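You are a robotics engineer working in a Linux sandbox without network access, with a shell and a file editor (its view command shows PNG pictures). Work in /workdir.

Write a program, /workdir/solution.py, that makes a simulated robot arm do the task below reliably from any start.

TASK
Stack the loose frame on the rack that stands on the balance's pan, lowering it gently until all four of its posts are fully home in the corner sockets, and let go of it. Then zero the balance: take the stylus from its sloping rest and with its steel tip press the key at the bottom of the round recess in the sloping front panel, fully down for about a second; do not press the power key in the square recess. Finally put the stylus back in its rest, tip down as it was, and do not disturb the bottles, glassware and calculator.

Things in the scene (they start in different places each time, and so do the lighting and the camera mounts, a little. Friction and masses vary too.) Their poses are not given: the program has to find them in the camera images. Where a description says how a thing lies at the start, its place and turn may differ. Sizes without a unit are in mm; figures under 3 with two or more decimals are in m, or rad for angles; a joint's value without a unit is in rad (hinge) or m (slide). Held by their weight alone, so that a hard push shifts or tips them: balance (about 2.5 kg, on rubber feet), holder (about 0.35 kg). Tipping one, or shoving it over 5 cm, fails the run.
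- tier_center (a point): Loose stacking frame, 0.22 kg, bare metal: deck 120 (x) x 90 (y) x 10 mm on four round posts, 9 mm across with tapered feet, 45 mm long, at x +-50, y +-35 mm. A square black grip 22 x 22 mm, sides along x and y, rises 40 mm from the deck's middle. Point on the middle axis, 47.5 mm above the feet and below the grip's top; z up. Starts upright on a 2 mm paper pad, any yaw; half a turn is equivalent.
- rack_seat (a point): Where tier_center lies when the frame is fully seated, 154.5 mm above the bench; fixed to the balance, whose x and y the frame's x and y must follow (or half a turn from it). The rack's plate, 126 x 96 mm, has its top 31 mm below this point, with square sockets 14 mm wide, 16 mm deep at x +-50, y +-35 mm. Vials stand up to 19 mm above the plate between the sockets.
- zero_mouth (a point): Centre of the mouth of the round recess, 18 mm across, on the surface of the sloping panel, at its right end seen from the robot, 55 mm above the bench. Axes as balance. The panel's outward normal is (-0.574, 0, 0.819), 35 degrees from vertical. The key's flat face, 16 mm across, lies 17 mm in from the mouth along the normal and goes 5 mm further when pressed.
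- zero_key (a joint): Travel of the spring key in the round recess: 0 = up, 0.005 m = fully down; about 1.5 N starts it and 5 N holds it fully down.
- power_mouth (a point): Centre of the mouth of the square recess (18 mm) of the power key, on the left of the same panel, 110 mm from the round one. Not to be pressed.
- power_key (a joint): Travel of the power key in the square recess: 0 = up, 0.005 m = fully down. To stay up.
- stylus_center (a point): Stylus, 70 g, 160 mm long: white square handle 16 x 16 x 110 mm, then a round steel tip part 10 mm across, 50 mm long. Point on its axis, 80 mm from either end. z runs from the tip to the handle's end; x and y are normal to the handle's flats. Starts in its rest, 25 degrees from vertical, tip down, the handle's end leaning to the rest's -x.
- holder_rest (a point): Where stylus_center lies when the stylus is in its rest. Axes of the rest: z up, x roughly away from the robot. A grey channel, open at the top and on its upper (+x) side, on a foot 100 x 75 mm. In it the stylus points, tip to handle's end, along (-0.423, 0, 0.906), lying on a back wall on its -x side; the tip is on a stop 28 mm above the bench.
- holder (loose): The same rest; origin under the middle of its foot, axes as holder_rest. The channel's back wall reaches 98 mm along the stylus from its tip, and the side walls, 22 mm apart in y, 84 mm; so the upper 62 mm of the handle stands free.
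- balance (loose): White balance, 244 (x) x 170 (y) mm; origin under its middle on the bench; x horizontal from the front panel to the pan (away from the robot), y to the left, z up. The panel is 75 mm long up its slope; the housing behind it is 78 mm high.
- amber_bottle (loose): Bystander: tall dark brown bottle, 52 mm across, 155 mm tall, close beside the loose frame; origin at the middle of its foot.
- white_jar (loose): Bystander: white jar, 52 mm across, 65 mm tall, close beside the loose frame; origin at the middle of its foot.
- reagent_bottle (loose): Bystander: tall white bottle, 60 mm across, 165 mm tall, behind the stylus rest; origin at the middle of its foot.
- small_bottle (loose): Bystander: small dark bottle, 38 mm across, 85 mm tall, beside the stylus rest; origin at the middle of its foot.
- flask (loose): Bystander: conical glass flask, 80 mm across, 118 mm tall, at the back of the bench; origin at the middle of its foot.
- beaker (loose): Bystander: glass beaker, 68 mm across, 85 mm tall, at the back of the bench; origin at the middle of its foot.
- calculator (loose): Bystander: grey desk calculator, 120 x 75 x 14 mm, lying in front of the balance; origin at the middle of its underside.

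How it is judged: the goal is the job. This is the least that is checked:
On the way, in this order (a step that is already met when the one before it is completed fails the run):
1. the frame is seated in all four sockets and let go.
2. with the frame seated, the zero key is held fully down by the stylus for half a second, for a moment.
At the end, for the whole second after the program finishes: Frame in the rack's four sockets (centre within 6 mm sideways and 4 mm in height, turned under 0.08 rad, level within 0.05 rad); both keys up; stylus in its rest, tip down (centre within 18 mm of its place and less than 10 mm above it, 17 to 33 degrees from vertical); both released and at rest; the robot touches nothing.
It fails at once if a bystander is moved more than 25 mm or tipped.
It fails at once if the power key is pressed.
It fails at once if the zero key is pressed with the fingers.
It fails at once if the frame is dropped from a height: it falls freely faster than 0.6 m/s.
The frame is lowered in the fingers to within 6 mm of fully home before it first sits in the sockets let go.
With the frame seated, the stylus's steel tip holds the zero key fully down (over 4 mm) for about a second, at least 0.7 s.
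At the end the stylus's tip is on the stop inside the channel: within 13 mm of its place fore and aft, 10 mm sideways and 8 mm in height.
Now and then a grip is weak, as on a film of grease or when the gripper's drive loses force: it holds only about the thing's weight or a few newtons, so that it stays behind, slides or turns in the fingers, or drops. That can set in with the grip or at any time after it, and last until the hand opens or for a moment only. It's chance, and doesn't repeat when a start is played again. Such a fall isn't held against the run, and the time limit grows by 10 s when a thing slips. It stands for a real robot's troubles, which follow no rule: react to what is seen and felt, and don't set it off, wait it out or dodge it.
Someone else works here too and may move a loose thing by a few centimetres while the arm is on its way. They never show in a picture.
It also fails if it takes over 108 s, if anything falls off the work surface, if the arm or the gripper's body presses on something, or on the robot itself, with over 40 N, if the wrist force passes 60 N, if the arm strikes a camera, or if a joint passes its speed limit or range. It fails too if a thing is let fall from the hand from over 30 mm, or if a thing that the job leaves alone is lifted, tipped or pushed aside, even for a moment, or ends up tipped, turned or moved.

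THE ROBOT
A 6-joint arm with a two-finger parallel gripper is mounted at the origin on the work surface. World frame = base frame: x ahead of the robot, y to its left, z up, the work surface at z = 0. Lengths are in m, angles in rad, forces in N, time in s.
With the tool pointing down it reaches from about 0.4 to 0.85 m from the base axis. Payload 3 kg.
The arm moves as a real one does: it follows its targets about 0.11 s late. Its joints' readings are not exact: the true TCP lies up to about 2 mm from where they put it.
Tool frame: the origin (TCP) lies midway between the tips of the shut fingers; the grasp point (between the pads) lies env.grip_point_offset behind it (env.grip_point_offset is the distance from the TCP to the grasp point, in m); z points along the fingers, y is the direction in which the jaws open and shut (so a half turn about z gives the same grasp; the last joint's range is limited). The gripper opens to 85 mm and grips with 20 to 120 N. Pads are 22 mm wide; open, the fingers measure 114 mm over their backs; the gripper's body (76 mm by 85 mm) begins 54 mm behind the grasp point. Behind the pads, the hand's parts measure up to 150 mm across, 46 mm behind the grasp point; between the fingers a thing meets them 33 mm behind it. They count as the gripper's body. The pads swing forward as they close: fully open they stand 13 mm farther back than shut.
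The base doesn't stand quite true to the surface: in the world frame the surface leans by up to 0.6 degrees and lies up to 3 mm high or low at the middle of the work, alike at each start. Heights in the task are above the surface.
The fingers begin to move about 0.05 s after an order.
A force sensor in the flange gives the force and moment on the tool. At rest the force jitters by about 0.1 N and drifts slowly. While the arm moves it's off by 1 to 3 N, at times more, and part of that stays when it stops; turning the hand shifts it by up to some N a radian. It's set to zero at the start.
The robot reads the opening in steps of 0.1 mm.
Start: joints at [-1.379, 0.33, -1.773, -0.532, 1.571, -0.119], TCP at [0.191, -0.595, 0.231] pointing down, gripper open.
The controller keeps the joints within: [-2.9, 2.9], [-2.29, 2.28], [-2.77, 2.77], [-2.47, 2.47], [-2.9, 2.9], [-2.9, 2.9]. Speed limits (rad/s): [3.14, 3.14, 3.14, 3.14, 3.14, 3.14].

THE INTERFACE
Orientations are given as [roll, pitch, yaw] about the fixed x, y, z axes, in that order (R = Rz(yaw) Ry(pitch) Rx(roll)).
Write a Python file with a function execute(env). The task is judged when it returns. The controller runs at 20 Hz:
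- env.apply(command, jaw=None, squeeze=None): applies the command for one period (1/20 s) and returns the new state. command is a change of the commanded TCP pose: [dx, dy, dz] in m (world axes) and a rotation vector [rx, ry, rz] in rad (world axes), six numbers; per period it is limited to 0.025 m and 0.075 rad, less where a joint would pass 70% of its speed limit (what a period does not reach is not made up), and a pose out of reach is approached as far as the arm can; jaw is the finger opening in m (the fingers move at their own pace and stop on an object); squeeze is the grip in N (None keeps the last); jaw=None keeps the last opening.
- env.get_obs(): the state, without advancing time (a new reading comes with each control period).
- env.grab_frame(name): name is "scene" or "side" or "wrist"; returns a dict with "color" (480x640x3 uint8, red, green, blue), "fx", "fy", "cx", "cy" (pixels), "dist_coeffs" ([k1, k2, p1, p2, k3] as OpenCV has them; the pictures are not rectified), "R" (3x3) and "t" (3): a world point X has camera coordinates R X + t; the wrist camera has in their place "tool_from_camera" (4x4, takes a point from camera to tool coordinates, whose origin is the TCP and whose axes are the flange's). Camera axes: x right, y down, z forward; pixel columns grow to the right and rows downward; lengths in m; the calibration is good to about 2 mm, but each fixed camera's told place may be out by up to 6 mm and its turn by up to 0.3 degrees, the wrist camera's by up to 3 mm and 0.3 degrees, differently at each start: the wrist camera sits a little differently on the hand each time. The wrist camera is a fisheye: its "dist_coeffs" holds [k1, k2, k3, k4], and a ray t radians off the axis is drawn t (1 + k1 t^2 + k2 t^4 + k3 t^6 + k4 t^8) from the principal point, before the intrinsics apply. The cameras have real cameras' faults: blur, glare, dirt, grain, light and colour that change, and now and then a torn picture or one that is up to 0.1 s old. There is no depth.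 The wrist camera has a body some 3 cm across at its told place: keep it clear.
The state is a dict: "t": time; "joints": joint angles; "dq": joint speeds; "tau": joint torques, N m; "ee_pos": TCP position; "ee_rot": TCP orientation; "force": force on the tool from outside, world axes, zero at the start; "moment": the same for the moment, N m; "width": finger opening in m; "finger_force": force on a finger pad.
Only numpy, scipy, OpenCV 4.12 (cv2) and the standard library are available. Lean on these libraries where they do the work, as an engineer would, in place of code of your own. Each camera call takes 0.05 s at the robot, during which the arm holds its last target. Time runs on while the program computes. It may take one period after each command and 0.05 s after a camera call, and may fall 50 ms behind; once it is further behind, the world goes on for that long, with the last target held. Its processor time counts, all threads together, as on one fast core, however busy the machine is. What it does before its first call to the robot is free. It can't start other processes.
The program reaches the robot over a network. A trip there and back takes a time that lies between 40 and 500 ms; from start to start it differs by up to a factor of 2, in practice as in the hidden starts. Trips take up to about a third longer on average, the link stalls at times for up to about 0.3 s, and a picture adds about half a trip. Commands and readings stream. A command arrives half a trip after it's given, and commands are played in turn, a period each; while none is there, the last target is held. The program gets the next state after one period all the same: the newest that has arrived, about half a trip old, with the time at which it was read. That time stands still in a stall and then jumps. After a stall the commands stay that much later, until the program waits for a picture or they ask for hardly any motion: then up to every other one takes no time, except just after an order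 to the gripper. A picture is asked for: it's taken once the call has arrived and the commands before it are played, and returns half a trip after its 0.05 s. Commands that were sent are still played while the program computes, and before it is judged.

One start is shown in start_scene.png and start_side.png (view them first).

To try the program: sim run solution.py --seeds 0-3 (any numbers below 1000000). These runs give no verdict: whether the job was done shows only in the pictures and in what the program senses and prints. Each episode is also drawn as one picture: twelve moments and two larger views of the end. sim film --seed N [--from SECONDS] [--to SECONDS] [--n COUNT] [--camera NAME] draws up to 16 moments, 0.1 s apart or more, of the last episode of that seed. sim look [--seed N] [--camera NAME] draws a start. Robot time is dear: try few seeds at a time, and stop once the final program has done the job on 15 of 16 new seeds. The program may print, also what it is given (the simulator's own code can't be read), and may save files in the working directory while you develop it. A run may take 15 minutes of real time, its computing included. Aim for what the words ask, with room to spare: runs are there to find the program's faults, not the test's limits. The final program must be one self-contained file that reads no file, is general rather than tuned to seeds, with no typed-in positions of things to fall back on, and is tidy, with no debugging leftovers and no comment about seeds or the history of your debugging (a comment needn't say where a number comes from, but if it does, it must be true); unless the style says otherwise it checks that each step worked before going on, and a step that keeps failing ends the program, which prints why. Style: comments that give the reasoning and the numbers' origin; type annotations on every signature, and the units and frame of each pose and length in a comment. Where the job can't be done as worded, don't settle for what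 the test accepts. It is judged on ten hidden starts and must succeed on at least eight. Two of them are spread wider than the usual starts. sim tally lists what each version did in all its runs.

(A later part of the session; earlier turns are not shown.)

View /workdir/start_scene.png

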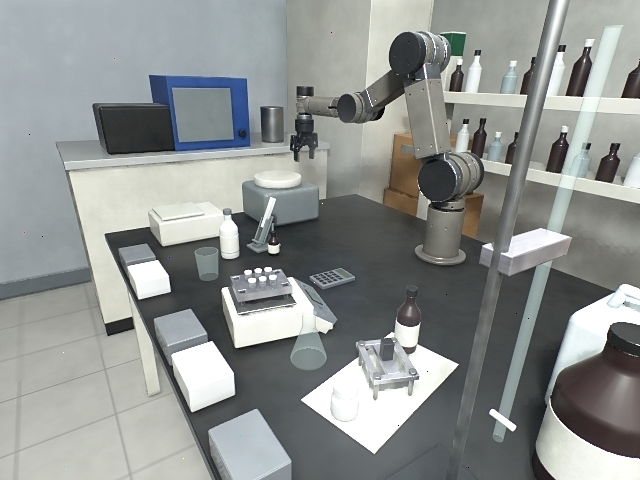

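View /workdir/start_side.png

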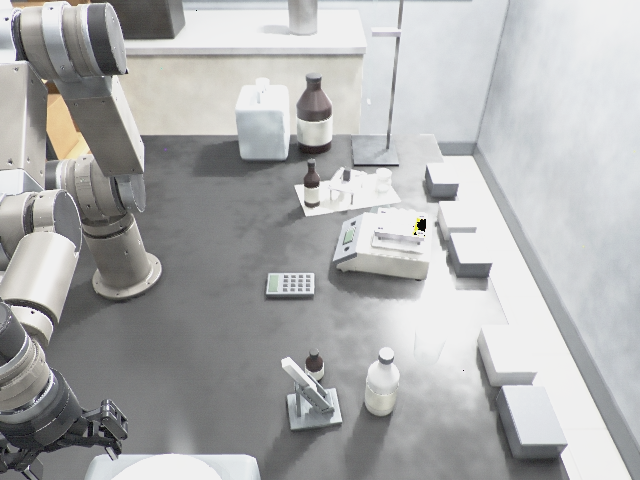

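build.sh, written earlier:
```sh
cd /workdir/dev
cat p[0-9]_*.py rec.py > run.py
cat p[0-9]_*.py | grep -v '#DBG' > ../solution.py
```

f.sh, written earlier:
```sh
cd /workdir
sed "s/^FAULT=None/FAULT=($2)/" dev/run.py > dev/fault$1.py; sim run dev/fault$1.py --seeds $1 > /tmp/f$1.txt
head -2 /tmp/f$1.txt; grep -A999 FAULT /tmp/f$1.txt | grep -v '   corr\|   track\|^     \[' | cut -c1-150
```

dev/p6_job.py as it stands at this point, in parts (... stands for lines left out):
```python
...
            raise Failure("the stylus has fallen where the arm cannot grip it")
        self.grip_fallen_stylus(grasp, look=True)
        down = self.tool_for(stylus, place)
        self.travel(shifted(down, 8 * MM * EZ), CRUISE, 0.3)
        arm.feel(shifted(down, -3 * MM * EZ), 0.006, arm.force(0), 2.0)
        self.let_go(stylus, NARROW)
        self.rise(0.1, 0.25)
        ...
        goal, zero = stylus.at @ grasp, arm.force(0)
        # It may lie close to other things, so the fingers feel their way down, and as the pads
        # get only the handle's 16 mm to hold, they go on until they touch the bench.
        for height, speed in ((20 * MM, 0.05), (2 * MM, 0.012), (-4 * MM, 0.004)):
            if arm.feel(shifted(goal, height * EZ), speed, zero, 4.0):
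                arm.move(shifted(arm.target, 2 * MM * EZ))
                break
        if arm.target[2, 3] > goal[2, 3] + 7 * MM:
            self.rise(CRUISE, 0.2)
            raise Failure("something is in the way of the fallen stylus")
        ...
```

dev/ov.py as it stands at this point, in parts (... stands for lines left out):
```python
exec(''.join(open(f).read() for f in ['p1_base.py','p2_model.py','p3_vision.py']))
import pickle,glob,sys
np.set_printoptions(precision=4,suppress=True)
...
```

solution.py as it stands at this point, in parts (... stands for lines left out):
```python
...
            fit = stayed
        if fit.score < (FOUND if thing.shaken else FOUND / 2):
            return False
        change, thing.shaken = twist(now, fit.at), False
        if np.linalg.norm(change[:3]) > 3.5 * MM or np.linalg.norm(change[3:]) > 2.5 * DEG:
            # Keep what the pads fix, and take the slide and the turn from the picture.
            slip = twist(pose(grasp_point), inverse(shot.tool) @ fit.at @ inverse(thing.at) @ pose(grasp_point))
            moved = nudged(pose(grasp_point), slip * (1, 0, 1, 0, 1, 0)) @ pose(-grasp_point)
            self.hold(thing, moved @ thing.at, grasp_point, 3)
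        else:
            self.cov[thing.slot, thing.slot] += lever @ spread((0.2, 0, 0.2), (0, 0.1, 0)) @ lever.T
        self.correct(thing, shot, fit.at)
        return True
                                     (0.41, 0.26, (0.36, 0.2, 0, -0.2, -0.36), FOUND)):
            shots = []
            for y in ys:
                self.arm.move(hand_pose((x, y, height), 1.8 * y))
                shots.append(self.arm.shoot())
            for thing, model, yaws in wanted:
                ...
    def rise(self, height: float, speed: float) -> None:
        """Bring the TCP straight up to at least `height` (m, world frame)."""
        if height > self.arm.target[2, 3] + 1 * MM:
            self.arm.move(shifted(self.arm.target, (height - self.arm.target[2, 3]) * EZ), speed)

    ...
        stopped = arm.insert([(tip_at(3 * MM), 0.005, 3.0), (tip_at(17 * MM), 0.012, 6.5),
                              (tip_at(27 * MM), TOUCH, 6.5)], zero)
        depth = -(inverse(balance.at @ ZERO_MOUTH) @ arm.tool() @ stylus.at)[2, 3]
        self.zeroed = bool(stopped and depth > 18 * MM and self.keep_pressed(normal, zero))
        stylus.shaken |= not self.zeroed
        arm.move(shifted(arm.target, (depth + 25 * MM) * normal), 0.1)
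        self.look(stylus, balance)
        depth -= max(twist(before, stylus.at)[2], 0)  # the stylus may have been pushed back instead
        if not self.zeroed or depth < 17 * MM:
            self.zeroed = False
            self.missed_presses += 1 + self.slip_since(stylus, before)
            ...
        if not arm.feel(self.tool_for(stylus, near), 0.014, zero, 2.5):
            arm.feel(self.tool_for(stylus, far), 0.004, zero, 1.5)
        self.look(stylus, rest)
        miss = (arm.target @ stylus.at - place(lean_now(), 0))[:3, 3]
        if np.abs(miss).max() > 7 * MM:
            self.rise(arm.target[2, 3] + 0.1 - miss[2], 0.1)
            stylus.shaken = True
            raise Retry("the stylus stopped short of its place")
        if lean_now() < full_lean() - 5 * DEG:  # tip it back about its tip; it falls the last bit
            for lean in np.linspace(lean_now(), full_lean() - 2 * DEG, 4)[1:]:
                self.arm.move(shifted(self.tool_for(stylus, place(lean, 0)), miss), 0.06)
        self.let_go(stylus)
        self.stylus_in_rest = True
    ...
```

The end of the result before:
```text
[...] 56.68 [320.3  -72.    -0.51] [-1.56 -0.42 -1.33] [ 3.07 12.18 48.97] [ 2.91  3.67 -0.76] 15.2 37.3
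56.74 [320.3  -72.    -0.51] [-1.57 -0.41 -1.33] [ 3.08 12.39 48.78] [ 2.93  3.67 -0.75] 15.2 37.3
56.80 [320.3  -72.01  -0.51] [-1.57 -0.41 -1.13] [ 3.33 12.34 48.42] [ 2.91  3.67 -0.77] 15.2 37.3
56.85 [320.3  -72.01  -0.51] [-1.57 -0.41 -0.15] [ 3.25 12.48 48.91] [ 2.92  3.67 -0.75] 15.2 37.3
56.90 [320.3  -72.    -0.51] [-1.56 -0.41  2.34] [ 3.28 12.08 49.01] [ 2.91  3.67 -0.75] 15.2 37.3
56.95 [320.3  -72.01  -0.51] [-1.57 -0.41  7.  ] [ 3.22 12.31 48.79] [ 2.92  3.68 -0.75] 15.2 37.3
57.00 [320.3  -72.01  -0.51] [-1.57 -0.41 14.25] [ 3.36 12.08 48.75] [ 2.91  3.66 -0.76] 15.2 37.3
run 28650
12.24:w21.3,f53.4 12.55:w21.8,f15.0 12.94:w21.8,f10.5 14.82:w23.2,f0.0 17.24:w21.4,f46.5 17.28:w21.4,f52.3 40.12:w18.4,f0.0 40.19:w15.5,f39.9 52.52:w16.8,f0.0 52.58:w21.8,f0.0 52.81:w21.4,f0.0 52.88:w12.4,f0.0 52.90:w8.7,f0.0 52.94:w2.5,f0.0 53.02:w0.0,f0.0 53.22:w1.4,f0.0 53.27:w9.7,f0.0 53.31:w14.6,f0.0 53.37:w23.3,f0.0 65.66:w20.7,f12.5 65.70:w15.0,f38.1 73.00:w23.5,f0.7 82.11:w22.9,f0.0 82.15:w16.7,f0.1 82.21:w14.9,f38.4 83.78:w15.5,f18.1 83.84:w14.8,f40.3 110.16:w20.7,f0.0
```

```bash
cd /workdir/dev; python3 - <<'E'
s=open('p6_job.py').read()
s=s.replace("(2 * MM, 0.012), (-4 * MM, 0.004)):\n            if arm.feel(shifted(goal, height * EZ), speed, zero, 4.0):\n                arm.move(shifted(arm.target, 2 * MM * EZ))\n                break\n",
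"(2 * MM, 0.012), (-8 * MM, TOUCH)):\n            if arm.feel(shifted(goal, height * EZ), speed, zero, 4.0 if speed > CREEP else 2.0):\n                break\n        arm.move(shifted(arm.target, 3 * MM * EZ))  # room for the pads to swing\n        arm.wait(0.2)\n")
s=s.replace("goal[2, 3] + 7 * MM","goal[2, 3] + 8 * MM")
s=s.replace('''        self.travel(shifted(down, 8 * MM * EZ), CRUISE, 0.3)
        arm.feel(shifted(down, -3 * MM * EZ), 0.006, arm.force(0), 2.0)''','''        self.travel(shifted(down, 5 * MM * EZ), CRUISE, 0.3)
        arm.feel(shifted(down, -3 * MM * EZ), 0.004, arm.force(0), 1.5)''')
open('p6_job.py','w').write(s)
E
sh build.sh; cd ..; sh dev/f.sh 7 2,4,0.01598,270 > /tmp/1 & sh dev/f.sh 8 2,7,0.022,6 > /tmp/2 &  sh dev/f.sh 9 2,4,0.01596,290 > /tmp/3; wait; cat /tmp/1 /tmp/2 /tmp/3
```

```text
seed 7: ran (88.26 s, 7.61 s of it while the program computed)
  peaks (forces smoothed over 0.04 s; joint_speed as a share of its limit): {'wrist_N': 28.66, 'joint_speed': 0.51}
    FAULT at 39.2
       held stylus 0.22 0.58 [-30.9  -0.5   6.6  -0.2  14.7   0.2]
       held stylus 0.42 0.43 [-4.2  0.1  0.9  0.1  1.9 -0.1]
       held stylus 0.62 0.63 [-0.2 -0.3 -0.5 -0.1 -0.4 -0. ]
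     49.9 s  felt [-1.4576 -0.4051  4.8336] [ 0.0033 -0.0008  0.0064 -0.0007  0.1344 -0.0005]
       held stylus 0.54 0.64 [ 1.   0.3  3.5  0.2 -0.3 -0. ]
     50.6 s  miss [ 0.0003 -0.0002  0.0114] 17.44610253617568
     52.1 s  zero the balance: the stylus stopped short of its place
       held stylus 0.28 0.47 [-22.8   0.5  -4.2   0.2   9.   -0.1]
       held stylus 0.51 0.68 [ 5.7 -1.   5.5 -0.2 -3.   0. ]
       held stylus 0.68 0.68 [ 0.4 -0.4  0.8  0.   0.  -0.1]
     58.6 s  felt [-3.4032 -2.6656 12.8744] [ 0.0035  0.0002  0.0087  0.0009  0.2597 -0.0015]
       held stylus 0.66 0.67 [-0.8 -0.7  0.9 -0.2  0.7 -0.1]
     59.2 s  miss [-0.0002 -0.0008  0.0093] 9.790028786862964
     60.8 s  zero the balance: the stylus stopped short of its place
       held stylus 0.62 0.65 [-3.1  0.6 -5.6 -0.1 -0.6  0. ]
       held stylus 0.68 0.69 [-0.2  0.4 -0.5 -0.2 -0.2  0.1]
       stop [-5.528   0.1826  6.3206] [-0.0041  0.0003  0.0066]
     73.5 s  push [ 8.3  9.5 10.8 11.7 12.2  9.8 10.  10.1  9.8  9.7 10.   9.8  9.8]
       held stylus 0.63 0.65 [-0.5  0.3  0.5 -0.1  0.8  0. ]
     75.0 s  zero key held down, the tip 19 mm in
       held stylus 0.52 0.53 [12.  -0.8  6.5 -0.5 -7.3  0. ]
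       held stylus 0.49 0.53 [12.4 -0.6  6.7 -0.2 -7.9 -0.1]
     83.6 s  felt [-3.3885 -0.355   8.2829] [ 0.0026  0.0002  0.0042  0.001  -0.0026 -0.0002]
       held stylus 0.6 0.6 [-0.6  0.1 -0.2 -0.1  0.6  0.1]
     84.2 s  miss [-0.0009 -0.0007  0.0045] 24.913717229495344
     86.7 s  miss [0.0008 0.0003 0.0006 0.0037 0.0085 0.0034]
     86.7 s  stylus back in its rest
    saved /workdir/data/r2705_.pkl
seed 7 drawn, picture: /workdir/pics/film_39_7.png
1 run
seed 8: ran (115.87 s, 7.67 s of it while the program computed)
  peaks (forces smoothed over 0.04 s; joint_speed as a share of its limit): {'wrist_N': 19.16, 'joint_speed': 0.53}
    FAULT at 41.3833
       held stylus 0.42 0.55 [-3.3  0.9 -4.6  0.2  1.2  0. ]
     42.6 s  zero the balance: the stylus slipped out of the fingers
     46.9 s  refound [ 0.3975 -0.1261  0.009 ] [-0.9998  0.0048 -0.0202] 0.5767562938763668
     58.0 s  grip 0.015042 35.89887083508074
     77.8 s  grip 0.014766 37.09520637989044
       held stylus 0.45 0.51 [-2.4  0.8  0.2  0.3 -2.8 -0.1]
       held stylus 0.59 0.65 [ 0.3  0.2 -0.4 -0.2 -2.9  0. ]
       held stylus 0.61 0.65 [-1.   0.2 -0.6 -0.3 -1.9  0. ]
       stop [-3.0667 -0.1805  5.4475] [-0.0155 -0.0024  0.0221]
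       held stylus 0.63 0.66 [-1.   0.3 -0.7 -0.2 -1.6  0. ]
     88.3 s  zero the balance: the key did not go fully down (tip -0 mm in)
       held stylus 0.63 0.64 [-1.   0.3 -0.7 -0.3 -1.5  0. ]
       held stylus 0.62 0.65 [-1.2  0.2 -0.6 -0.3 -1.3  0. ]
       stop [-3.6976 -0.9941  6.0286] [-0.003  -0.0006  0.0047]
     99.4 s  push [7.1 8.  9.1 9.6 9.5 9.5 9.6 9.5 9.7 9.7 9.6 9.3 9.9 9.5]
       held stylus 0.63 0.64 [-0.9  0.1 -0.6 -0.3 -1.2  0. ]
    100.9 s  zero key held down, the tip 21 mm in
       held stylus 0.6 0.6 [ 1.2 -0.3  0.2  0.   0.3  0.1]
    saved /workdir/data/r2702_.pkl
       held stylus 0.72 0.73 [ 0.2 -0.1  0.  -0.1  0.4 -0.1]
    111.5 s  felt [-1.0046 -0.2383  4.0382] [ 0.0004 -0.0006  0.0006 -0.0013 -0.0014 -0.0006]
       held stylus 0.56 0.57 [-0.8  0.  -0.1 -0.2  0.1  0. ]
    112.0 s  miss [-0.0001 -0.0002 -0.0002] 25.021206831539107
    114.3 s  miss [-0.     -0.0004  0.0003 -0.     -0.0056 -0.0077]
    114.3 s  stylus back in its rest
    saved /workdir/data/r2702_.pkl
seed 8 drawn, picture: /workdir/pics/film_38_8.png
1 run
seed 9: ran (79.97 s, 6.62 s of it while the program computed)
  peaks (forces smoothed over 0.04 s; joint_speed as a share of its limit): {'wrist_N': 10.79, 'joint_speed': 0.5}
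    FAULT at 37.5667
       held stylus 0.63 0.66 [ 0.4 -0.1  0.4 -0.3  0.4  0.1]
       held stylus 0.56 0.59 [ 0.3 -0.1  0.3 -0.3 -0.2  0.2]
       held stylus 0.72 0.76 [-0.1 -0.1  0.  -0.4 -0.1  0.1]
     47.6 s  felt [-1.5796  0.6638  3.973 ] [ 0.0007 -0.0006  0.0009 -0.0002 -0.0011 -0.0008]
       held stylus 0.57 0.64 [ 0.7 -0.6  0.1 -0.6 -0.4  0.1]
     48.2 s  miss [-0.0002 -0.0003  0.0002] 25.02222197287062
     49.2 s  zero the balance: the stylus needs a new grip
     51.0 s  grip 0.015456 39.61172103881836
       held stylus 0.62 0.71 [ 4.4 -0.4  1.1 -0.4 -3.6  0. ]
       held stylus 0.64 0.66 [ 0.4  0.1  0.2 -0.2  0.1  0. ]
       held stylus 0.59 0.61 [-0.2  0.1  0.1 -0.2  0.3  0.1]
       stop [-5.1352  0.1229  6.4917] [-0.0026 -0.0008  0.0046]
     65.7 s  push [ 8.2  8.5  9.8 10.5 10.8 11.2 11.3 11.1 11.2 11.3 11.4 11.3 11.2 11.4 11.1]
       held stylus 0.56 0.57 [ 0.1  0.1  0.1 -0.2  0.1  0. ]
     67.2 s  zero key held down, the tip 22 mm in
       held stylus 0.53 0.53 [-0.1  0.6  0.  -0.  -0.   0. ]
       held stylus 0.74 0.77 [ 0.1 -0.1 -0.  -0.3 -0.4  0.1]
     75.6 s  felt [-0.8091  0.7194  3.9712] [ 0.0007 -0.0002  0.0008  0.0004 -0.0017 -0.0001]
       held stylus 0.6 0.65 [-2.7  0.1  0.2 -0.1  2.5  0.1]
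     76.1 s  miss [-0.0003  0.0001  0.0007] 25.03433994070028
     78.4 s  miss [ 0.0002  0.0004 -0.0001  0.0084 -0.0012 -0.0115]
     78.4 s  stylus back in its rest
    saved /workdir/data/r2701_.pkl
seed 9 drawn, picture: /workdir/pics/film_37_9.png
1 run
```

```bash
cd /workdir/dev; python3 - <<'E'
s=open('p6_job.py').read()
s=s.replace("        if np.abs(miss).max() > 7 * MM:\n","        # After a slip the camera may misjudge the tip's height by 1 cm, whereas a handle that\n        # lands on the walls stops 3 cm short.\n        if (np.abs(miss) > (8 * MM, 6 * MM, 15 * MM)).any():\n")
s=s.replace("miss = (arm.target @ stylus.at - place(lean_now(), 0))[:3, 3]","miss = (inverse(rest.at) @ (arm.target @ stylus.at - place(lean_now(), 0)))[:3, 3]")
s=s.replace("self.tool_for(stylus, place(lean, 0)), miss)","self.tool_for(stylus, place(lean, 0)), rest.at[:3, :3] @ miss)")
s=s.replace("        self.zeroed = bool(stopped and depth > 18 * MM and","        inside = 13 * MM  # well past the rim, even if a slip has spoilt the tip's estimate\n        self.zeroed = bool(stopped and depth > inside and").replace("depth < 17 * MM","depth < inside")
s=s.replace("self.arm.move(","arm.move(") 
# keep `self.arm` in methods that have no local alias
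import re
out=[]
for part in re.split(r"(?=\n    def )",s):
    if not re.search(r"\n        arm(, [\w, ]+)? = self\.arm",part): part=re.sub(r"(?<![\w.])arm\.move\(","self.arm.move(",part)
    out.append(part)
open('p6_job.py','w').write(''.join(out))
s=open('p5_scene.py').read()
s=s.replace("        change, thing.shaken = twist(now, fit.at), False\n","        change, drift, thing.shaken = twist(now, fit.at), 1.0 if thing.shaken else 0.2, False\n")
s=s.replace("spread((0.2, 0, 0.2), (0, 0.1, 0))","spread((drift, 0, drift), (0, drift / 2, 0))")
open('p5_scene.py','w').write(s)
s=open('p1_base.py').read()
open('p1_base.py','w').write('''"""Stack the frame on the balance's rack, zero the balance with the stylus, put the stylus back.

Things are found by fitting wire models to the edges in wrist pictures, which works from near
darkness to blown-out white. Every fit feeds one Kalman filter that also learns how the camera
sits on the hand. The last centimetres of each insertion are crept under a force guard, and each
step is checked by touch and by sight before the next: a thing may be moved at the last moment,
and a grip may go weak at any time. Lengths are in m and angles in rad unless marked.
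"""
'''+s)
E
sh build.sh; cat ../solution.py | awk 'length>118' ; sed -n '/what is where/,$p' ../solution.py
```

```bash
cd /workdir; sed -n '/^class Job/,$p' solution.py | sed -n '150,330p'
```

```text
        centres = carry(tool, MM * np.array([(82, 21, -143), (0, 50, -65), (0, -50, -65), (0, 0, -110), (0, 0, -190)]))
# ------------------------------------------------------------------ what is where

FOUND = 0.2  # least fit score of a thing that is really there; usually it is 0.35 to 0.75
SURE = 0.27  # the same when the whole bench is searched, where clutter reaches about 0.2
LOOSE = spread((6, 6, 3), (0.5, 0.5, 3))  # an upright thing, known only from a scan


@dataclass(eq=False)
class Thing:
    name: str
    model: Model
    slot: slice                  # its rows in the filter
    found: float = FOUND         # least score of a true fit
    at: Array | None = None      # pose (m): in the tool frame while held, else the world frame
    held: bool = False
    shaken: bool = False         # something was felt that may have shifted it in the fingers
    fallen: bool = False         # then `at` is only where it left the fingers


class Scene:
    """Kalman filter over the things' poses and the wrist camera's mount.

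    Every picture corrects both, so the mount's error (up to 3 mm) is learnt as the hand turns,
    and what is left of it cancels between a held thing and the thing it is to fit.
    """

    def __init__(self) -> None:
        self.frame = Thing("frame", frame_model(), slice(6, 12))
        self.balance = Thing("balance", balance_model(), slice(12, 18))
        self.rest = Thing("stylus rest", rest_model(False), slice(18, 24))
        self.stylus = Thing("stylus", stylus_model(), slice(24, 30), 0.33)  # plain, so easier to mimic
        self.things = (self.frame, self.balance, self.rest, self.stylus)
        self.mount_error = np.eye(4)  # the camera's pose in its told frame
        self.cov = np.zeros((30, 30))
        self.cov[:6, :6] = spread((2, 2, 2), (0.2, 0.2, 0.2))

    def aim(self, shot: Shot) -> Shot:
        """Give the picture the best known camera pose."""
        shot.camera = shot.tool @ shot.told_mount @ self.mount_error
        return shot

    def put(self, thing: Thing, at: Array, doubt: Array, on: Thing | None = None) -> None:
        """Forget where the thing was and start from pose `at` (m, world frame) with covariance
        `doubt`, which is relative to the thing that it is `on`, if any."""
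        link = np.zeros((6, 30))
        if on is not None:
            link[:, on.slot] = adjoint(inverse(at) @ on.at)
        thing.at, thing.held, thing.fallen = at, False, False
        self.rewrite(thing, link, doubt)

    def rewrite(self, thing: Thing, link: Array, doubt: Array) -> None:
        """Make the thing's error `link` (6x30) times the filter's, plus covariance `doubt`."""
        change = np.eye(30)
        change[thing.slot] = link
        self.cov = change @ self.cov @ change.T
        self.cov[thing.slot, thing.slot] += doubt

    def stand(self, thing: Thing, near: Array, height: float) -> None:
        """Put a thing upright, `height` (m) over the bench, at the place and yaw of pose `near`
        (m, world frame). The balance, being the largest thing, shows best how the bench lies."""
        local = inverse(self.balance.at) @ near
        at = self.balance.at @ pose((*local[:2, 3], height), heading(local) * EZ)
        self.put(thing, at, spread((6, 6, 1), (0.15, 0.15, 3)), on=self.balance)

    def world(self, thing: Thing, shot: Shot) -> Array:
        """The thing's pose (m, world frame) when the picture was taken."""
        return shot.tool @ thing.at if thing.held else thing.at

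    def others(self, thing: Thing, shot: Shot) -> list[Placed]:
        return [(other.model, self.world(other, shot)) for other in self.things
                if other is not thing and other.at is not None and not other.fallen]

    def correct(self, thing: Thing, shot: Shot, start: Array | None = None) -> float:
        """Fit the thing in one picture, from pose `start` (m, world frame) if given, and
        update the filter. Returns the fit's score."""
        expected = self.world(thing, self.aim(shot))
        lever = adjoint(inverse(expected) @ shot.camera)
        sensitivity = np.zeros((6, 30))
        sensitivity[:, :6], sensitivity[:, thing.slot] = -lever, np.eye(6)
        noise = spread((0.4, 0.4, 0.4), (0.6, 0.6, 0.15))  # what light and blur do to a fit
        sight = np.r_[carry(inverse(expected), shot.camera[:3, 3]), 0, 0, 0]
        noise = noise + 0.01 ** 2 * np.outer(sight, sight)  # and to its size, hence its distance
        if not thing.held:
            noise = noise + lever @ spread((0.4,) * 3, (0.05,) * 3) @ lever.T  # the arm's readings
        doubt = sensitivity @ self.cov @ sensitivity.T + noise
        fit = align([shot], thing.model, expected if start is None else start, expected, doubt,
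                    self.others(thing, shot), (3, 2, 1.5, 1.5))
        if fit.score > 0.8 * thing.found:
            gain = self.cov @ sensitivity.T @ np.linalg.inv(doubt)
            left = np.linalg.inv(np.linalg.inv(doubt) + fit.information)
            change = gain @ twist(expected, fit.at)
            self.cov -= gain @ (doubt - left) @ gain.T
            self.mount_error = nudged(self.mount_error, change[:6])
            for each in self.things:
                if each.at is not None:
                    each.at = nudged(each.at, change[each.slot])
        return fit.score

    def best_fit(self, shots: Sequence[Shot], model: Model, starts: Sequence[Array], doubt: Array,
                 others: Sequence[Placed] = ()) -> Fit:
        """The best of the fits from several start poses (m, world frame)."""
        if len(starts) > 6:  # a rough fit is enough to weed out most
            rough = (align(shots, model, at, at, doubt, others, (5, 3, 1.5)) for at in starts)
            starts = [fit.at for fit in sorted(rough, key=lambda fit: -fit.score)[:4]]
        return max((align(shots, model, at, at, doubt, others) for at in starts),
                   key=lambda fit: fit.score, default=Fit(np.eye(4), np.zeros((6, 6)), 0.0))

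    def track(self, thing: Thing, shot: Shot) -> bool:
        """Find an upright thing again, even if someone has moved it by up to 7 cm."""
        self.aim(shot)
        others, place = self.others(thing, shot), thing.at[:2, 3]
        level = shifted(thing.at, -np.r_[place, 0])
        carried = [(other.model, self.world(other, shot)) for other in self.things if other.held]
        starts = scan([shot], thing.model, place - 0.07, place + 0.07,
                      np.arange(-0.48, 0.5, 0.04), 2.5 * MM, 12, level, carried)
        stayed = align([shot], thing.model, thing.at, thing.at, LOOSE, others)
        fit = self.best_fit([shot], thing.model, starts, LOOSE, others)
        if fit.score < 1.15 * stayed.score:
            fit = stayed
        if fit.score < thing.found:
            return False
        # Slide the fit along the line of sight to the known height: a move does not change that.
        eye, change = carry(inverse(thing.at), shot.camera[:3, 3]), twist(thing.at, fit.at)
        change[:3] -= eye * change[2] / eye[2]
        if np.linalg.norm(change[:2]) > 4 * MM or abs(change[5]) > 2 * DEG:
            thing.at = nudged(thing.at, change * (1, 1, 0, 0, 0, 1))
            self.cov[thing.slot, thing.slot] += spread((6, 6, 0.2), (0, 0, 3))
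        else:  # the arm's error differs from place to place, so the newest look counts most
            self.cov[thing.slot, thing.slot] += spread((0.7, 0.7, 0.2), (0.02, 0.02, 0.2))
        self.correct(thing, shot, fit.at)
        return True

    def hold(self, thing: Thing, at: Array, grasp_point: Array, play: float) -> None:
        """The thing is between the pads at pose `at` (m, tool frame). They fix its place along
        the tool's y axis and its turn about the others; for the rest it may have slid by `play`
        mm and turned by `play` degrees. `grasp_point`: m, tool frame."""
        lever = adjoint(inverse(at) @ pose(grasp_point))
        link = np.zeros((6, 30))
        link[:, thing.slot] = lever @ np.diag((1, 0, 1, 0, 1, 0)) @ np.linalg.inv(lever)
        thing.at, thing.held, thing.shaken = at, True, False
        self.rewrite(thing, link, lever @ spread((play, 0.25, play), (0.15, play, 0.15)) @ lever.T)

    def track_held(self, thing: Thing, shot: Shot, grasp_point: Array) -> bool:
        """Find a held thing again, even if it has slid or turned between the pads."""
        self.aim(shot)
        now = shot.tool @ thing.at
        lever = adjoint(inverse(thing.at) @ pose(grasp_point))
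        doubt = lever @ spread((3, 1, 3), (0.4, 3, 0.4)) @ lever.T
        turned = np.array([shot.tool @ pose(grasp_point, turn * EY) @ pose(-grasp_point) @ thing.at
                           for turn in np.arange(-45, 46, 1.5) * DEG])
        slides = np.tile(np.eye(4), (3, 22, 1, 1))
        slides[..., 2, 3] = np.arange(-30, 24, 2.5) * MM
        slides[..., :3, 3] += np.arange(-1, 2)[:, None, None] * 5 * MM * np.cross(thing.at[1, :3], EZ)
        poses = (turned[:, None] @ slides.reshape(-1, 4, 4)).reshape(-1, 4, 4)
        stayed = align([shot], thing.model, now, now, doubt / 9, (), (3, 2, 1.5, 1.5))
        fit = self.best_fit([shot], thing.model, [now, *shortlist(shot, thing.model, poses, now, 4)], doubt)
        # Its distance from the camera shows only faintly, so without a felt cause for a slip
        # the picture has to speak clearly.
        if fit.score < max((1.04 if thing.shaken else 1.25) * stayed.score, thing.found):
            fit = stayed
        if fit.score < (FOUND if thing.shaken else FOUND / 2):
            return False
        change, drift, thing.shaken = twist(now, fit.at), 1.0 if thing.shaken else 0.2, False
        if np.linalg.norm(change[:3]) > 3.5 * MM or np.linalg.norm(change[3:]) > 2.5 * DEG:
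            # Keep what the pads fix, and take the slide and the turn from the picture.
            slip = twist(pose(grasp_point), inverse(shot.tool) @ fit.at @ inverse(thing.at) @ pose(grasp_point))
            moved = nudged(pose(grasp_point), slip * (1, 0, 1, 0, 1, 0)) @ pose(-grasp_point)
            self.hold(thing, moved @ thing.at, grasp_point, 3)
        else:
            self.cov[thing.slot, thing.slot] += lever @ spread((drift, 0, drift), (0, drift / 2, 0)) @ lever.T
        self.correct(thing, shot, fit.at)
        return True


# ------------------------------------------------------------------ the job

TRIES = 6
OPEN = 85 * MM
NARROW = 30 * MM         # opening near the bench, from which the pads swing only 1 mm forward
BENCH = np.array([0.26, -0.6]), np.array([0.82, 0.6])  # corners (m, world x and y) of the reach
FRAME_GRASP = 81 * MM    # above its feet: fingertips 7 mm over the deck, palm clear of the grip
STYLUS_GRASP = 133 * MM  # from its tip: fingertips clear of the rest, palm clear of the handle's end
PAD = 2 * MM             # the paper under the loose frame
STYLUS_SQUEEZE = 35.0    # N: light, so that it slides before a collision builds up much force
CRUISE = 0.23            # TCP height (m) at which the empty hand clears everything
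FRAME_TOP = 202 * MM     # of the stacked frame, above the bench
BOTTLE_TOP = 165 * MM    # the tallest bystander


def bench_grasp(along: float, angle: float, spin: float = 0.0) -> Array:
    """Tool pose (m, stylus frame, x up) on a lying stylus, `along` (m) from its tip and at `angle`
    (rad) to it, with the lower corners of the fingertips 1 mm over the bench. A `spin` of half a
    turn (rad) puts the camera on the side away from the tip."""
    return hand_pose((11 * MM * abs(np.cos(angle)) - 7 * MM, 0, along), 0, -angle) @ pose(turn=spin * EZ)


# Steep enough for the hand to clear the bench, flat enough to serve at the key and at the rest.
WORKING_GRASPS = [bench_grasp(112 * MM, angle * DEG) for angle in (65, 60, 70, 55)]
# Near its centre of mass, good only for moving it.
MOVING_GRASPS = [bench_grasp(along * MM, angle * DEG, spin) for angle in (90, 100, 80, 110, 120, 128)
                 for along in (75, 65, 100) for spin in (0, np.pi)]


class Retry(Exception):
    """A step went wrong in a way that doing it again can mend."""


class Job:
    def __init__(self, env: Any) -> None:
        self.scene = Scene()
        self.loaded_rest = rest_model(True)
        self.arm = Arm(env, self.watch_grip)
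        self.grasp_point = -env.grip_point_offset * EZ  # m, tool frame
        self.grip_width, self.squeeze = 0.0, 0.0        # m and N, on the thing now held
        self.bottle = np.zeros(3)                       # the amber bottle's foot: m, world frame
        self.pad = np.zeros(3)                          # the paper under the frame's start, likewise
        self.zeroed = False
        self.missed_presses = 0                         # with this grip; one that slips counts twice
        self.stylus_in_rest = True                      # where it was last left or found

    def say(self, text: str) -> None:
        print(f"{self.arm.state['t']:5.1f} s  {text}")

    def persist(self, what: str, step: Callable[[], None]) -> None:
        for _ in range(TRIES):
            try:
                return step()
            except Retry as reason:
                self.say(f"{what}: {reason}")
        raise Failure(f"could not {what} in {TRIES} tries")

    # ---- looking

    def survey(self) -> None:
        """Find everything from above. The hand turns between views to show the camera's mount."""
        scene = self.scene
        wanted = [(scene.balance, scene.balance.model, np.arange(-0.9, 0.9, 0.05)),
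                  (scene.frame, scene.frame.model, np.arange(0, np.pi, 0.075)),
                  (scene.rest, self.loaded_rest, np.arange(-1.2, 1.2, 0.07))]
        found: dict[str, Array] = {}
        # A second, closer pass is made, and believed more readily, if the first leaves doubt.
        for x, height, ys, least in ((0.44, 0.30, (-0.28, 0, 0.28), SURE),
                                     (0.41, 0.26, (0.36, 0.2, 0, -0.2, -0.36), FOUND)):
            shots = []
            for y in ys:
                self.arm.move(hand_pose((x, y, height), 1.8 * y))
                shots.append(self.arm.shoot())
            for thing, model, yaws in wanted:
                starts = scan(shots, model, *BENCH, yaws, 4 * MM, 4 if thing is scene.balance else 40)
                if thing is not scene.balance and scene.balance.name in found:
                    # The balance is full of edges that would pass for the other things'.
                    middle = found[scene.balance.name] @ pose(-40 * MM * EX)
                    starts = [at for at in starts if (np.abs(twist(middle, at)[:2]) > (0.14, 0.11)).any()]
                fit = scene.best_fit(shots, model, starts[:20], LOOSE)
                if fit.score > least:
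                    found[thing.name] = fit.at
            if len(found) == len(wanted):
                break
        else:
            raise Failure("cannot find the " + " or the ".join(t.name for t, _, _ in wanted if t.name not in found))
        at = found[scene.balance.name]
        scene.put(scene.balance, pose((*at[:2, 3], 0), heading(at) * EZ), spread((6, 6, 2.5), (0.35, 0.35, 3)))
< truncated lines 264-477 >
        self.look(balance, frame)
        miss = twist(balance.at @ seat, frame.at)
        if np.abs(miss[:3]).max() > 6 * MM or np.abs(miss[3:]).max() > 0.05:
            raise Retry("the frame does not sit in its sockets")
        self.say("frame seated")

    # ---- the stylus

    def zero_balance(self) -> None:
        if not self.zeroed:
            self.get_stylus()
            self.press_key()

    def return_stylus(self) -> None:
        rest, stylus = self.scene.rest, self.scene.stylus
        if stylus.fallen:
            self.find_stylus()
        if stylus.held or not self.stylus_in_rest:
            self.get_stylus()
            self.lay_stylus_in_rest()
        self.rise(self.arm.target[2, 3] + 65 * MM, 0.2)
        self.look(rest, stylus)
        self.say("stylus back in its rest")

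    def stylus_grasp(self, at: Array, angle: float) -> Array:
        """Tool pose (m, world frame) on the handle of a stylus at pose `at` (m, world frame), the
        fingers at `angle` (rad) to its axis."""
        return at @ hand_pose(STYLUS_GRASP * EZ, 0, -angle) @ pose(-self.grasp_point)

    def grip_angle(self) -> float:
        """The arm cannot point along the stylus this near its base, so it holds it at the angle
        (rad) that leaves the joints room both at the rest and at the key."""
        rest, key = self.scene.rest.at @ STYLUS_AT_REST, self.scene.balance.at @ ZERO_MOUTH
        places = (rest, shifted(rest, 0.17 * EZ), key @ pose(0.045 * EZ), key @ pose(-0.027 * EZ))
        return max(np.array([45, 50, 55, 60, 40, 35]) * DEG,
                   key=lambda angle: min(0.15, *(joint_room(self.stylus_grasp(at, angle)) for at in places)))

    def get_stylus(self) -> None:
        rest, stylus = self.scene.rest, self.scene.stylus
        if stylus.fallen:
            self.find_stylus()
        if stylus.held:
            return
        if not self.stylus_in_rest:
            return self.pick_up_stylus()
        angle = self.grip_angle()
        self.scene.put(stylus, rest.at @ STYLUS_AT_REST, LOOSE)
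        self.close_in(lambda: self.stylus_grasp(stylus.at, angle), 60 * MM, rest, stylus)
        self.close_on(stylus, 16 * MM, STYLUS_SQUEEZE, play=2.0)
        stylus.shaken = True  # the closing pads rock it a few degrees over the back wall's top
        self.try_lift(stylus, 12 * MM * EZ)

    def find_stylus(self) -> None:
        """Find a stylus that has fallen: back into its rest, into the recess, or onto the bench."""
        scene, stylus = self.scene, self.scene.stylus
        place = carry(stylus.at, 0.06 * EZ)
        shots = self.look_around(place)
        flat = pose((0.105, 0, 8 * MM), -90 * DEG * EY)  # lying, the handle's middle at the origin
        starts = scan(shots, stylus.model, place[:2] - 0.25, place[:2] + 0.25,
                      np.arange(0, 2 * np.pi, 0.06), 3 * MM, 8, flat)
        starts += [at @ pose(0.21 * EZ, np.pi * EX) for at in starts]  # the handle alone has no front
        starts += [scene.balance.at @ ZERO_MOUTH @ pose(-17 * MM * EZ, -sag * DEG * EY) for sag in (0, 7, 14, 21)]
        home = scene.rest.at @ STYLUS_AT_REST
        fit = scene.best_fit(shots, stylus.model, [home, *starts], spread((4, 6, 6), (3, 4, 2)),
                             scene.others(stylus, shots[0]))
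        if fit.score < stylus.found:
            raise Failure("the stylus has fallen and is not to be seen")
        scene.put(stylus, fit.at, LOOSE)
        miss = twist(home, fit.at)
        self.stylus_in_rest = bool(np.abs(miss[:3]).max() < 7 * MM and np.abs(miss[3:5]).max() < 6 * DEG)

    def can_visit(self, tool: Array) -> bool:
        """Whether the hand can come straight down to a low tool pose (m, world frame)."""
        if min(joint_room(shifted(tool, height * EZ)) for height in (0, 0.1, 0.2, 0.3)) < 0.05:
            return False
        balance, rest = self.scene.balance.at, self.scene.rest.at
        keep_out = [  # pose, then the low and high corners (mm) of a box in it
            (np.eye(4), (-2000, -2000, -50), (2000, 2000, 0)),
            (balance, (-162, -85, 0), (82, 85, 78)),
            (balance, (-67, -65, 0), (67, 65, 202)),
            (rest, (-70, -38, 0), (30, 38, 120)),
            (rest, (-40, -125, 0), (60, 125, 85)),  # the small bottle is on one side or the other
            (rest, (70, -70, 0), (190, 70, 165)),   # and the reagent bottle is behind
            (pose(self.bottle), (-30, -30, 0), (30, 30, 155))]
        # The hand as balls (mm, tool frame): camera, knuckles, body and wrist.
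        centres = carry(tool, MM * np.array([(82, 21, -143), (0, 50, -65), (0, -50, -65), (0, 0, -110), (0, 0, -190)]))
        radii = MM * np.array([30, 25, 25, 50, 55])
        for at, low, high in keep_out:
            local = carry(inverse(at), centres) / MM
            if (np.linalg.norm(local - np.clip(local, low, high), axis=1) * MM < radii).any():
                return False
        return True

    def first_grasp(self, at: Array, grasps: Sequence[Array]) -> Array | None:
        """The first of `grasps` (m, stylus frame) that works on a stylus at `at` (m, world frame)."""
        return next((grasp for grasp in grasps if self.can_visit(at @ grasp)), None)

    def pick_up_stylus(self) -> None:
        """Pick up a stylus that is not in its rest."""
        stylus = self.scene.stylus
        grasp = self.first_grasp(stylus.at, WORKING_GRASPS)
        self.grip_fallen_stylus(self.lay_stylus_on_pad() if grasp is None else grasp, look=grasp is not None)
        axis = (self.arm.target @ stylus.at)[:3, 2]  # if it is not lying it has to be drawn out lengthwise
        self.try_lift(stylus, 12 * MM * EZ if axis[2] < 0.3 else 25 * MM * axis)

    def lay_stylus_on_pad(self) -> Array:
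        """Move a stylus that lies badly to where the frame stood, the one place known to be free,
        across the line to the bottle. Returns the grasp (m, stylus frame) that then works."""
        arm, stylus = self.arm, self.scene.stylus
        across = np.arctan2(*(self.bottle - self.pad)[1::-1]) + np.pi / 2
        places = [pose(self.pad, (across + turn * DEG) * EZ) @ pose((0.08, 0, 8 * MM), -90 * DEG * EY)
                  for turn in (0, 180, 25, -25, 205, 155)]
        plans = ((grasp, place) for grasp in MOVING_GRASPS if self.can_visit(stylus.at @ grasp)
                 for place in places
                 if self.can_visit(place @ grasp) and self.first_grasp(place, WORKING_GRASPS) is not None)
        grasp, place = next(plans, (None, None))
        if grasp is None:
            raise Failure("the stylus has fallen where the arm cannot grip it")
        self.grip_fallen_stylus(grasp, look=True)
        down = self.tool_for(stylus, place)
        self.travel(shifted(down, 5 * MM * EZ), CRUISE, 0.3)
        arm.feel(shifted(down, -3 * MM * EZ), 0.004, arm.force(0), 1.5)
        self.let_go(stylus, NARROW)
        self.rise(0.1, 0.25)
        return self.first_grasp(place, WORKING_GRASPS)

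    def grip_fallen_stylus(self, grasp: Array, look: bool) -> None:
        """Close the fingers on the stylus with the tool at `grasp` (m, stylus frame). Without
        `look` it has just been put down there, white on white, and is best known from that."""
        arm, stylus = self.arm, self.scene.stylus
        self.travel(shifted(stylus.at @ grasp, (0.1 if look else 0.04) * EZ), CRUISE if look else 0.19, 0.4)
        if look:
            arm.set_jaw(NARROW)
            self.look(stylus)
            arm.move(shifted(stylus.at @ grasp, 0.06 * EZ), 0.15)
        goal, zero = stylus.at @ grasp, arm.force(0)
        # It may lie close to other things, so the fingers feel their way down, and as the pads
        # get only the handle's 16 mm to hold, they go on until they touch the bench.
        for height, speed in ((20 * MM, 0.05), (2 * MM, 0.012), (-8 * MM, TOUCH)):
            if arm.feel(shifted(goal, height * EZ), speed, zero, 4.0 if speed > CREEP else 2.0):
                break
        arm.move(shifted(arm.target, 3 * MM * EZ))  # room for the pads to swing
        arm.wait(0.2)
        if arm.target[2, 3] > goal[2, 3] + 8 * MM:
            self.rise(CRUISE, 0.2)
            raise Failure("something is in the way of the fallen stylus")
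        self.close_on(stylus, 16 * MM, STYLUS_SQUEEZE, play=2.0)

    def carry_stylus(self, goal: Array) -> None:
        """Take the stylus over the bottles to a pose (m, world frame); over the stacked frame
        too if the way passes it."""
        stylus, here = self.scene.stylus, self.arm.target
        tool = self.tool_for(stylus, goal)
        way = np.linspace((here @ stylus.at)[:2, 3], goal[:2, 3], 20)
        near = np.linalg.norm(way - self.scene.balance.at[:2, 3], axis=1).min() < 0.1
        hang = max((tool - goal)[2, 3], (here - here @ stylus.at)[2, 3])
        self.travel(tool, (FRAME_TOP if near else BOTTLE_TOP) + 10 * MM + hang, 0.3)

    def press_key(self) -> None:
        arm, stylus, balance = self.arm, self.scene.stylus, self.scene.balance

        def tip_at(depth: float) -> Array:
            """Tool pose (m, world frame) with the tip `depth` (m) inside the recess."""
            return self.tool_for(stylus, balance.at @ ZERO_MOUTH @ pose(-depth * EZ))

        def check_grip() -> None:
            """A stylus that has shifted will do, if it is held firmly and the key is in reach."""
            reach = min(joint_room(tip_at(depth)) for depth in (-45 * MM, 27 * MM))
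            held_at = carry(inverse(stylus.at), self.grasp_point)
            between_pads = 0.1 < held_at[2] < 0.155 and abs(held_at[0]) < 0.022
            if self.grip_is_weak() or reach < 0.03 or not between_pads or self.missed_presses > 1:
                self.missed_presses = 0
                self.lay_stylus_in_rest()
                raise Retry("the stylus needs a new grip")

        check_grip()
        if np.linalg.norm((tip_at(0) - arm.target)[:3, 3]) > 0.05:
            self.carry_stylus(balance.at @ ZERO_MOUTH @ pose(45 * MM * EZ))
        self.look(stylus, balance)
        check_grip()
        self.line_up(lambda: tip_at(-7 * MM), stylus, balance)
        before, normal, zero = stylus.at, (balance.at @ PANEL)[:3, 2], arm.force(0)
        # Slowly past the rim, in case of a miss. The key meets the tip at 17 mm and its spring
        # takes 5 N, so 6.5 N means its stop.
        stopped = arm.insert([(tip_at(3 * MM), 0.005, 3.0), (tip_at(17 * MM), 0.012, 6.5),
                              (tip_at(27 * MM), TOUCH, 6.5)], zero)
        depth = -(inverse(balance.at @ ZERO_MOUTH) @ arm.tool() @ stylus.at)[2, 3]
        inside = 13 * MM  # well past the rim, even if a slip has spoilt the tip's estimate
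        self.zeroed = bool(stopped and depth > inside and self.keep_pressed(normal, zero))
        stylus.shaken |= not self.zeroed
        arm.move(shifted(arm.target, (depth + 25 * MM) * normal), 0.1)
        self.look(stylus, balance)
        depth -= max(twist(before, stylus.at)[2], 0)  # the stylus may have been pushed back instead
        if not self.zeroed or depth < inside:
            self.zeroed = False
            self.missed_presses += 1 + self.slip_since(stylus, before)
            raise Retry(f"the key did not go fully down (tip {depth / MM:.0f} mm in)")
        self.say(f"zero key held down, the tip {depth / MM:.0f} mm in")

    def keep_pressed(self, normal: Array, zero: Array) -> bool:
        """Hold the key on its stop; False if the force lets up. `normal`: the panel's (world
        axes); `zero`: the force reading when free (N). The readings are a trip behind the
        commands, so the key is down for a trip longer than they show: about a second."""
        arm, began, pushes = self.arm, self.arm.state["t"], []
        while arm.state["t"] - began < max(0.85 - arm.trip, 0.5):
            pushes.append((arm.state["force"] - zero) @ normal)
            arm.step(arm.target)
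        return bool(min(pushes) > 4.5)  # the spring alone gives 4.3 N at 4 mm

    def lay_stylus_in_rest(self) -> None:
        """Lower the held stylus into the channel until its tip is on the stop, and let go."""
        arm, rest, stylus = self.arm, self.scene.rest, self.scene.stylus

        def place(lean: float, height: float) -> Array:
            """Pose (m, world frame) of the stylus leaning back by `lean` (rad), its round tip
            `height` (m) above its place on the stop and just off the back wall."""
            centre = carry(STYLUS_AT_REST, (1.5 * MM, 0, 5 * MM)) + height * EZ
            return rest.at @ pose(centre, -lean * EY) @ pose(-5 * MM * EZ)

        def full_lean() -> float:
            """The rest's 25 degrees; less if the stylus has turned so that the arm cannot."""
            return max(np.arange(25, 9, -3) * DEG, key=lambda lean: min(
                0.05, *(joint_room(self.tool_for(stylus, place(lean, h))) for h in (-5 * MM, 0.1, 0.16))))

        def lean_now() -> float:
            axis = (inverse(rest.at) @ arm.target @ stylus.at)[:3, 2]
            return float(np.arctan2(-axis[0], axis[2]))

        def entry(height: float) -> Array:
            """In a weak grip the stylus hangs as it likes, so it has to go in that way."""
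            lean = np.clip(lean_now(), 0, full_lean()) if self.grip_is_weak() else full_lean()
            return place(lean, height)

        self.carry_stylus(entry(0.1))
        self.look(stylus, rest)
        self.line_up(lambda: self.tool_for(stylus, entry(0.03)), stylus, rest)
        zero, near, far = arm.force(0), entry(2.5 * MM), entry(-5 * MM)
        if not arm.feel(self.tool_for(stylus, near), 0.014, zero, 2.5):
            arm.feel(self.tool_for(stylus, far), 0.004, zero, 1.5)
        self.look(stylus, rest)
        miss = (inverse(rest.at) @ (arm.target @ stylus.at - place(lean_now(), 0)))[:3, 3]
        # After a slip the camera may misjudge the tip's height by 1 cm, whereas a handle that
        # lands on the walls stops 3 cm short.
        if (np.abs(miss) > (8 * MM, 6 * MM, 15 * MM)).any():
            self.rise(arm.target[2, 3] + 0.1 - miss[2], 0.1)
            stylus.shaken = True
            raise Retry("the stylus stopped short of its place")
        if lean_now() < full_lean() - 5 * DEG:  # tip it back about its tip; it falls the last bit
            for lean in np.linspace(lean_now(), full_lean() - 2 * DEG, 4)[1:]:
                arm.move(shifted(self.tool_for(stylus, place(lean, 0)), rest.at[:3, :3] @ miss), 0.06)
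        self.let_go(stylus)
        self.stylus_in_rest = True

    def run(self) -> None:
        self.survey()
        self.persist("stack the frame", self.stack_frame)
        self.persist("zero the balance", self.zero_balance)
        self.persist("put the stylus back", self.return_stylus)


def execute(env: Any) -> None:
    cv2.setNumThreads(1)
    job = Job(env)
    try:
        job.run()
    except Failure as reason:
        job.say(f"giving up: {reason}")
```

```text
                if np.linalg.norm(way) > 1.5 * MM or turn > 1.5 * DEG:
                    arm.move(goal, 0.05)
                return
            self.look(*things)
        raise Retry(f"the {things[-1].name} does not stay where it was seen")

    def close_on(self, thing: Thing, size: float, squeeze: float, play: float) -> None:
        """Grip a thing that is `size` (m) across with `squeeze` (N) and note how it is held;
        closing may shift it by `play` (mm and degrees)."""
        width = self.arm.set_jaw(0.0, squeeze)
        if abs(width - size) > 3 * MM:
            self.arm.set_jaw(OPEN)
            raise Retry(f"the fingers closed to {width / MM:.0f} mm, not on the {thing.name}")
        # The pads centre it and square its flats to the tool's y axis.
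        at = inverse(self.arm.tool()) @ thing.at
        flat = at[:3, np.abs(at[1, :3]).argmax()]
        at = pose(self.grasp_point, np.cross(flat * np.sign(flat[1]), EY)) @ pose(-self.grasp_point) @ at
        at[1, 3] = 0.0
        self.scene.hold(thing, at, self.grasp_point, play)
        self.grip_width, self.squeeze = width, squeeze

    def try_lift(self, thing: Thing, way: Array) -> None:
        """Lift a thing just gripped by `way` (m, world frame). If the grip does not carry it,
        set it down again and let go."""
        arm, stood, before = self.arm, self.arm.target @ thing.at, thing.at
        arm.move(shifted(arm.target, way), 0.06)
        self.look(thing)
        if self.grip_is_weak() or self.slip_since(thing, before):
            down = (stood - arm.target @ thing.at)[:3, 3] @ way / (way @ way)
            if down < -0.1:
                arm.feel(shifted(arm.target, max(down, -1) * way), 0.01, arm.force(0), 2.0)
            self.let_go(thing, OPEN if arm.target[2, 3] > 0.04 else NARROW)
            thing.at = stood
            raise Retry(f"the grip on the {thing.name} is weak")

    def let_go(self, thing: Thing, opening: float = OPEN) -> None:
        """Open the fingers to `opening` (m) and note where the thing was left."""
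        self.scene.put(thing, self.arm.tool() @ thing.at, spread((2, 2, 1.5), (0.5, 0.5, 1.5)))
        self.arm.set_jaw(opening)

    def line_up(self, goal: Callable[[], Array], held: Thing, target: Thing) -> None:
        """Go to the tool pose `goal()` (m, world frame) and look, until looking changes nothing."""
        for _ in range(3):
            self.arm.move(goal(), 0.12)
            self.look(held, target)
            miss = twist(self.arm.target @ held.at, goal() @ held.at)
            if np.linalg.norm(miss[:2]) < 3 * MM and np.linalg.norm(miss[3:]) < 3 * DEG:
                self.arm.move(goal(), 0.05)
                return
        raise Retry(f"the {held.name} will not stay lined up with the {target.name}")

    # ---- the frame

    def stack_frame(self) -> None:
        if self.scene.frame.fallen:
            self.find_frame()
        if not self.scene.frame.held:
            self.pick_frame()
        self.seat_frame()

    def find_frame(self) -> None:
        """Find a frame that has fallen and stayed upright: on the bench, the rack or the pan."""
        scene, frame = self.scene, self.scene.frame
        place = frame.at[:3, 3]
        shots = self.look_around(place)
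        starts = []
        for height in (PAD / 2, PLATE_TOP - SOCKET_DEPTH, PLATE_TOP):
            starts += scan(shots, frame.model, place[:2] - 0.2, place[:2] + 0.2,
                           np.arange(0, np.pi, 0.06), 3 * MM, 4, pose(height * EZ))
        fit = scene.best_fit(shots, frame.model, starts, spread((6, 6, 3), (2, 2, 3)))
        if fit.score < SURE:
            raise Failure("the frame has fallen and is not to be seen standing upright")
        scene.put(frame, fit.at, spread((4, 4, 2), (0.7, 0.7, 2)))

    def frame_grasp(self, quarter: int) -> Array:
        """Tool pose (m, world frame) on the frame's grip, turned by `quarter` right angles."""
        return (self.scene.frame.at @ hand_pose(FRAME_GRASP * EZ, quarter * np.pi / 2)
                @ pose(-self.grasp_point))

    def pick_frame(self) -> None:
        frame = self.scene.frame

        def awkward(quarter: int) -> float:
            """The open hand is 150 mm across its jaws, so they must not point at the bottle."""
            grasp = self.frame_grasp(quarter)
            x, y, _ = np.abs(carry(inverse(grasp), self.bottle))
            gap = np.hypot(max(x - 20 * MM, 0), max(y - 75 * MM, 0)) - 26 * MM
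            return abs(joints_for(grasp)[5]) + 100 * max(0.05 - gap, 0) + 10 * (joint_room(grasp) < 0.15)

        quarter = min(range(4), key=awkward)
        self.close_in(lambda: self.frame_grasp(quarter), 55 * MM, frame)
        self.close_on(frame, 22 * MM, 50, play=0.4)
        self.try_lift(frame, 12 * MM * EZ)

    def seat_frame(self) -> None:
        arm, frame, balance = self.arm, self.scene.frame, self.scene.balance
        seat = min((SEAT, SEAT @ pose(turn=np.pi * EZ)),
                   key=lambda at: abs(joints_for(self.tool_for(frame, balance.at @ at))[5]))

        def above(height: float) -> Array:
            """Tool pose (m, world frame) with the feet `height` (m) over the sockets' floor."""
            return self.tool_for(frame, balance.at @ seat @ pose(height * EZ))

        over_vials = SOCKET_DEPTH + 24 * MM
        # The feet travel above the bottles, and the first look is from that height.
        first = above(BOTTLE_TOP + 5 * MM - seat[2, 3])
        self.travel(first, first[2, 3], 0.25)
        self.look(frame, balance)
        self.line_up(lambda: above(over_vials), frame, balance)
        zero = arm.force(0)
        arm.insert([(above(2 * MM), CREEP, 3.0), (above(-5 * MM), TOUCH, 3.0)], zero)
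        # Force alone cannot tell home from a slipping grip, so look before letting go.
        shot = self.look(frame, balance)
        miss = twist(balance.at @ seat, shot.tool @ frame.at)
        if np.abs(miss[:2]).max() > 5 * MM or miss[2] > 5 * MM:
            self.rise(arm.target[2, 3] + max(over_vials - miss[2], 0), 0.08)
            frame.shaken = True
            raise Retry(f"the posts stopped {miss[2] / MM:.0f} mm short of home")
        self.let_go(frame)
        self.rise(arm.target[2, 3] + 60 * MM, 0.25)
        self.look(balance, frame)
        miss = twist(balance.at @ seat, frame.at)
        if np.abs(miss[:3]).max() > 6 * MM or np.abs(miss[3:]).max() > 0.05:
            raise Retry("the frame does not sit in its sockets")
        self.say("frame seated")

    # ---- the stylus

    def zero_balance(self) -> None:
        if not self.zeroed:
            self.get_stylus()
            self.press_key()

    def return_stylus(self) -> None:
        rest, stylus = self.scene.rest, self.scene.stylus
        if stylus.fallen:
            self.find_stylus()
        if stylus.held or not self.stylus_in_rest:
            self.get_stylus()
            self.lay_stylus_in_rest()
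        self.rise(self.arm.target[2, 3] + 65 * MM, 0.2)
        self.look(rest, stylus)
        self.say("stylus back in its rest")

    def stylus_grasp(self, at: Array, angle: float) -> Array:
        """Tool pose (m, world frame) on the handle of a stylus at pose `at` (m, world frame), the
        fingers at `angle` (rad) to its axis."""
        return at @ hand_pose(STYLUS_GRASP * EZ, 0, -angle) @ pose(-self.grasp_point)

    def grip_angle(self) -> float:
        """The arm cannot point along the stylus this near its base, so it holds it at the angle
        (rad) that leaves the joints room both at the rest and at the key."""
        rest, key = self.scene.rest.at @ STYLUS_AT_REST, self.scene.balance.at @ ZERO_MOUTH
        places = (rest, shifted(rest, 0.17 * EZ), key @ pose(0.045 * EZ), key @ pose(-0.027 * EZ))
        return max(np.array([45, 50, 55, 60, 40, 35]) * DEG,
                   key=lambda angle: min(0.15, *(joint_room(self.stylus_grasp(at, angle)) for at in places)))

    def get_stylus(self) -> None:
        rest, stylus = self.scene.rest, self.scene.stylus
        if stylus.fallen:
            self.find_stylus()
        if stylus.held:
            return
        if not self.stylus_in_rest:
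            return self.pick_up_stylus()
        angle = self.grip_angle()
        self.scene.put(stylus, rest.at @ STYLUS_AT_REST, LOOSE)
        self.close_in(lambda: self.stylus_grasp(stylus.at, angle), 60 * MM, rest, stylus)
        self.close_on(stylus, 16 * MM, STYLUS_SQUEEZE, play=2.0)
        stylus.shaken = True  # the closing pads rock it a few degrees over the back wall's top
        self.try_lift(stylus, 12 * MM * EZ)

    def find_stylus(self) -> None:
        """Find a stylus that has fallen: back into its rest, into the recess, or onto the bench."""
        scene, stylus = self.scene, self.scene.stylus
        place = carry(stylus.at, 0.06 * EZ)
        shots = self.look_around(place)
        flat = pose((0.105, 0, 8 * MM), -90 * DEG * EY)  # lying, the handle's middle at the origin
        starts = scan(shots, stylus.model, place[:2] - 0.25, place[:2] + 0.25,
                      np.arange(0, 2 * np.pi, 0.06), 3 * MM, 8, flat)
        starts += [at @ pose(0.21 * EZ, np.pi * EX) for at in starts]  # the handle alone has no front
```

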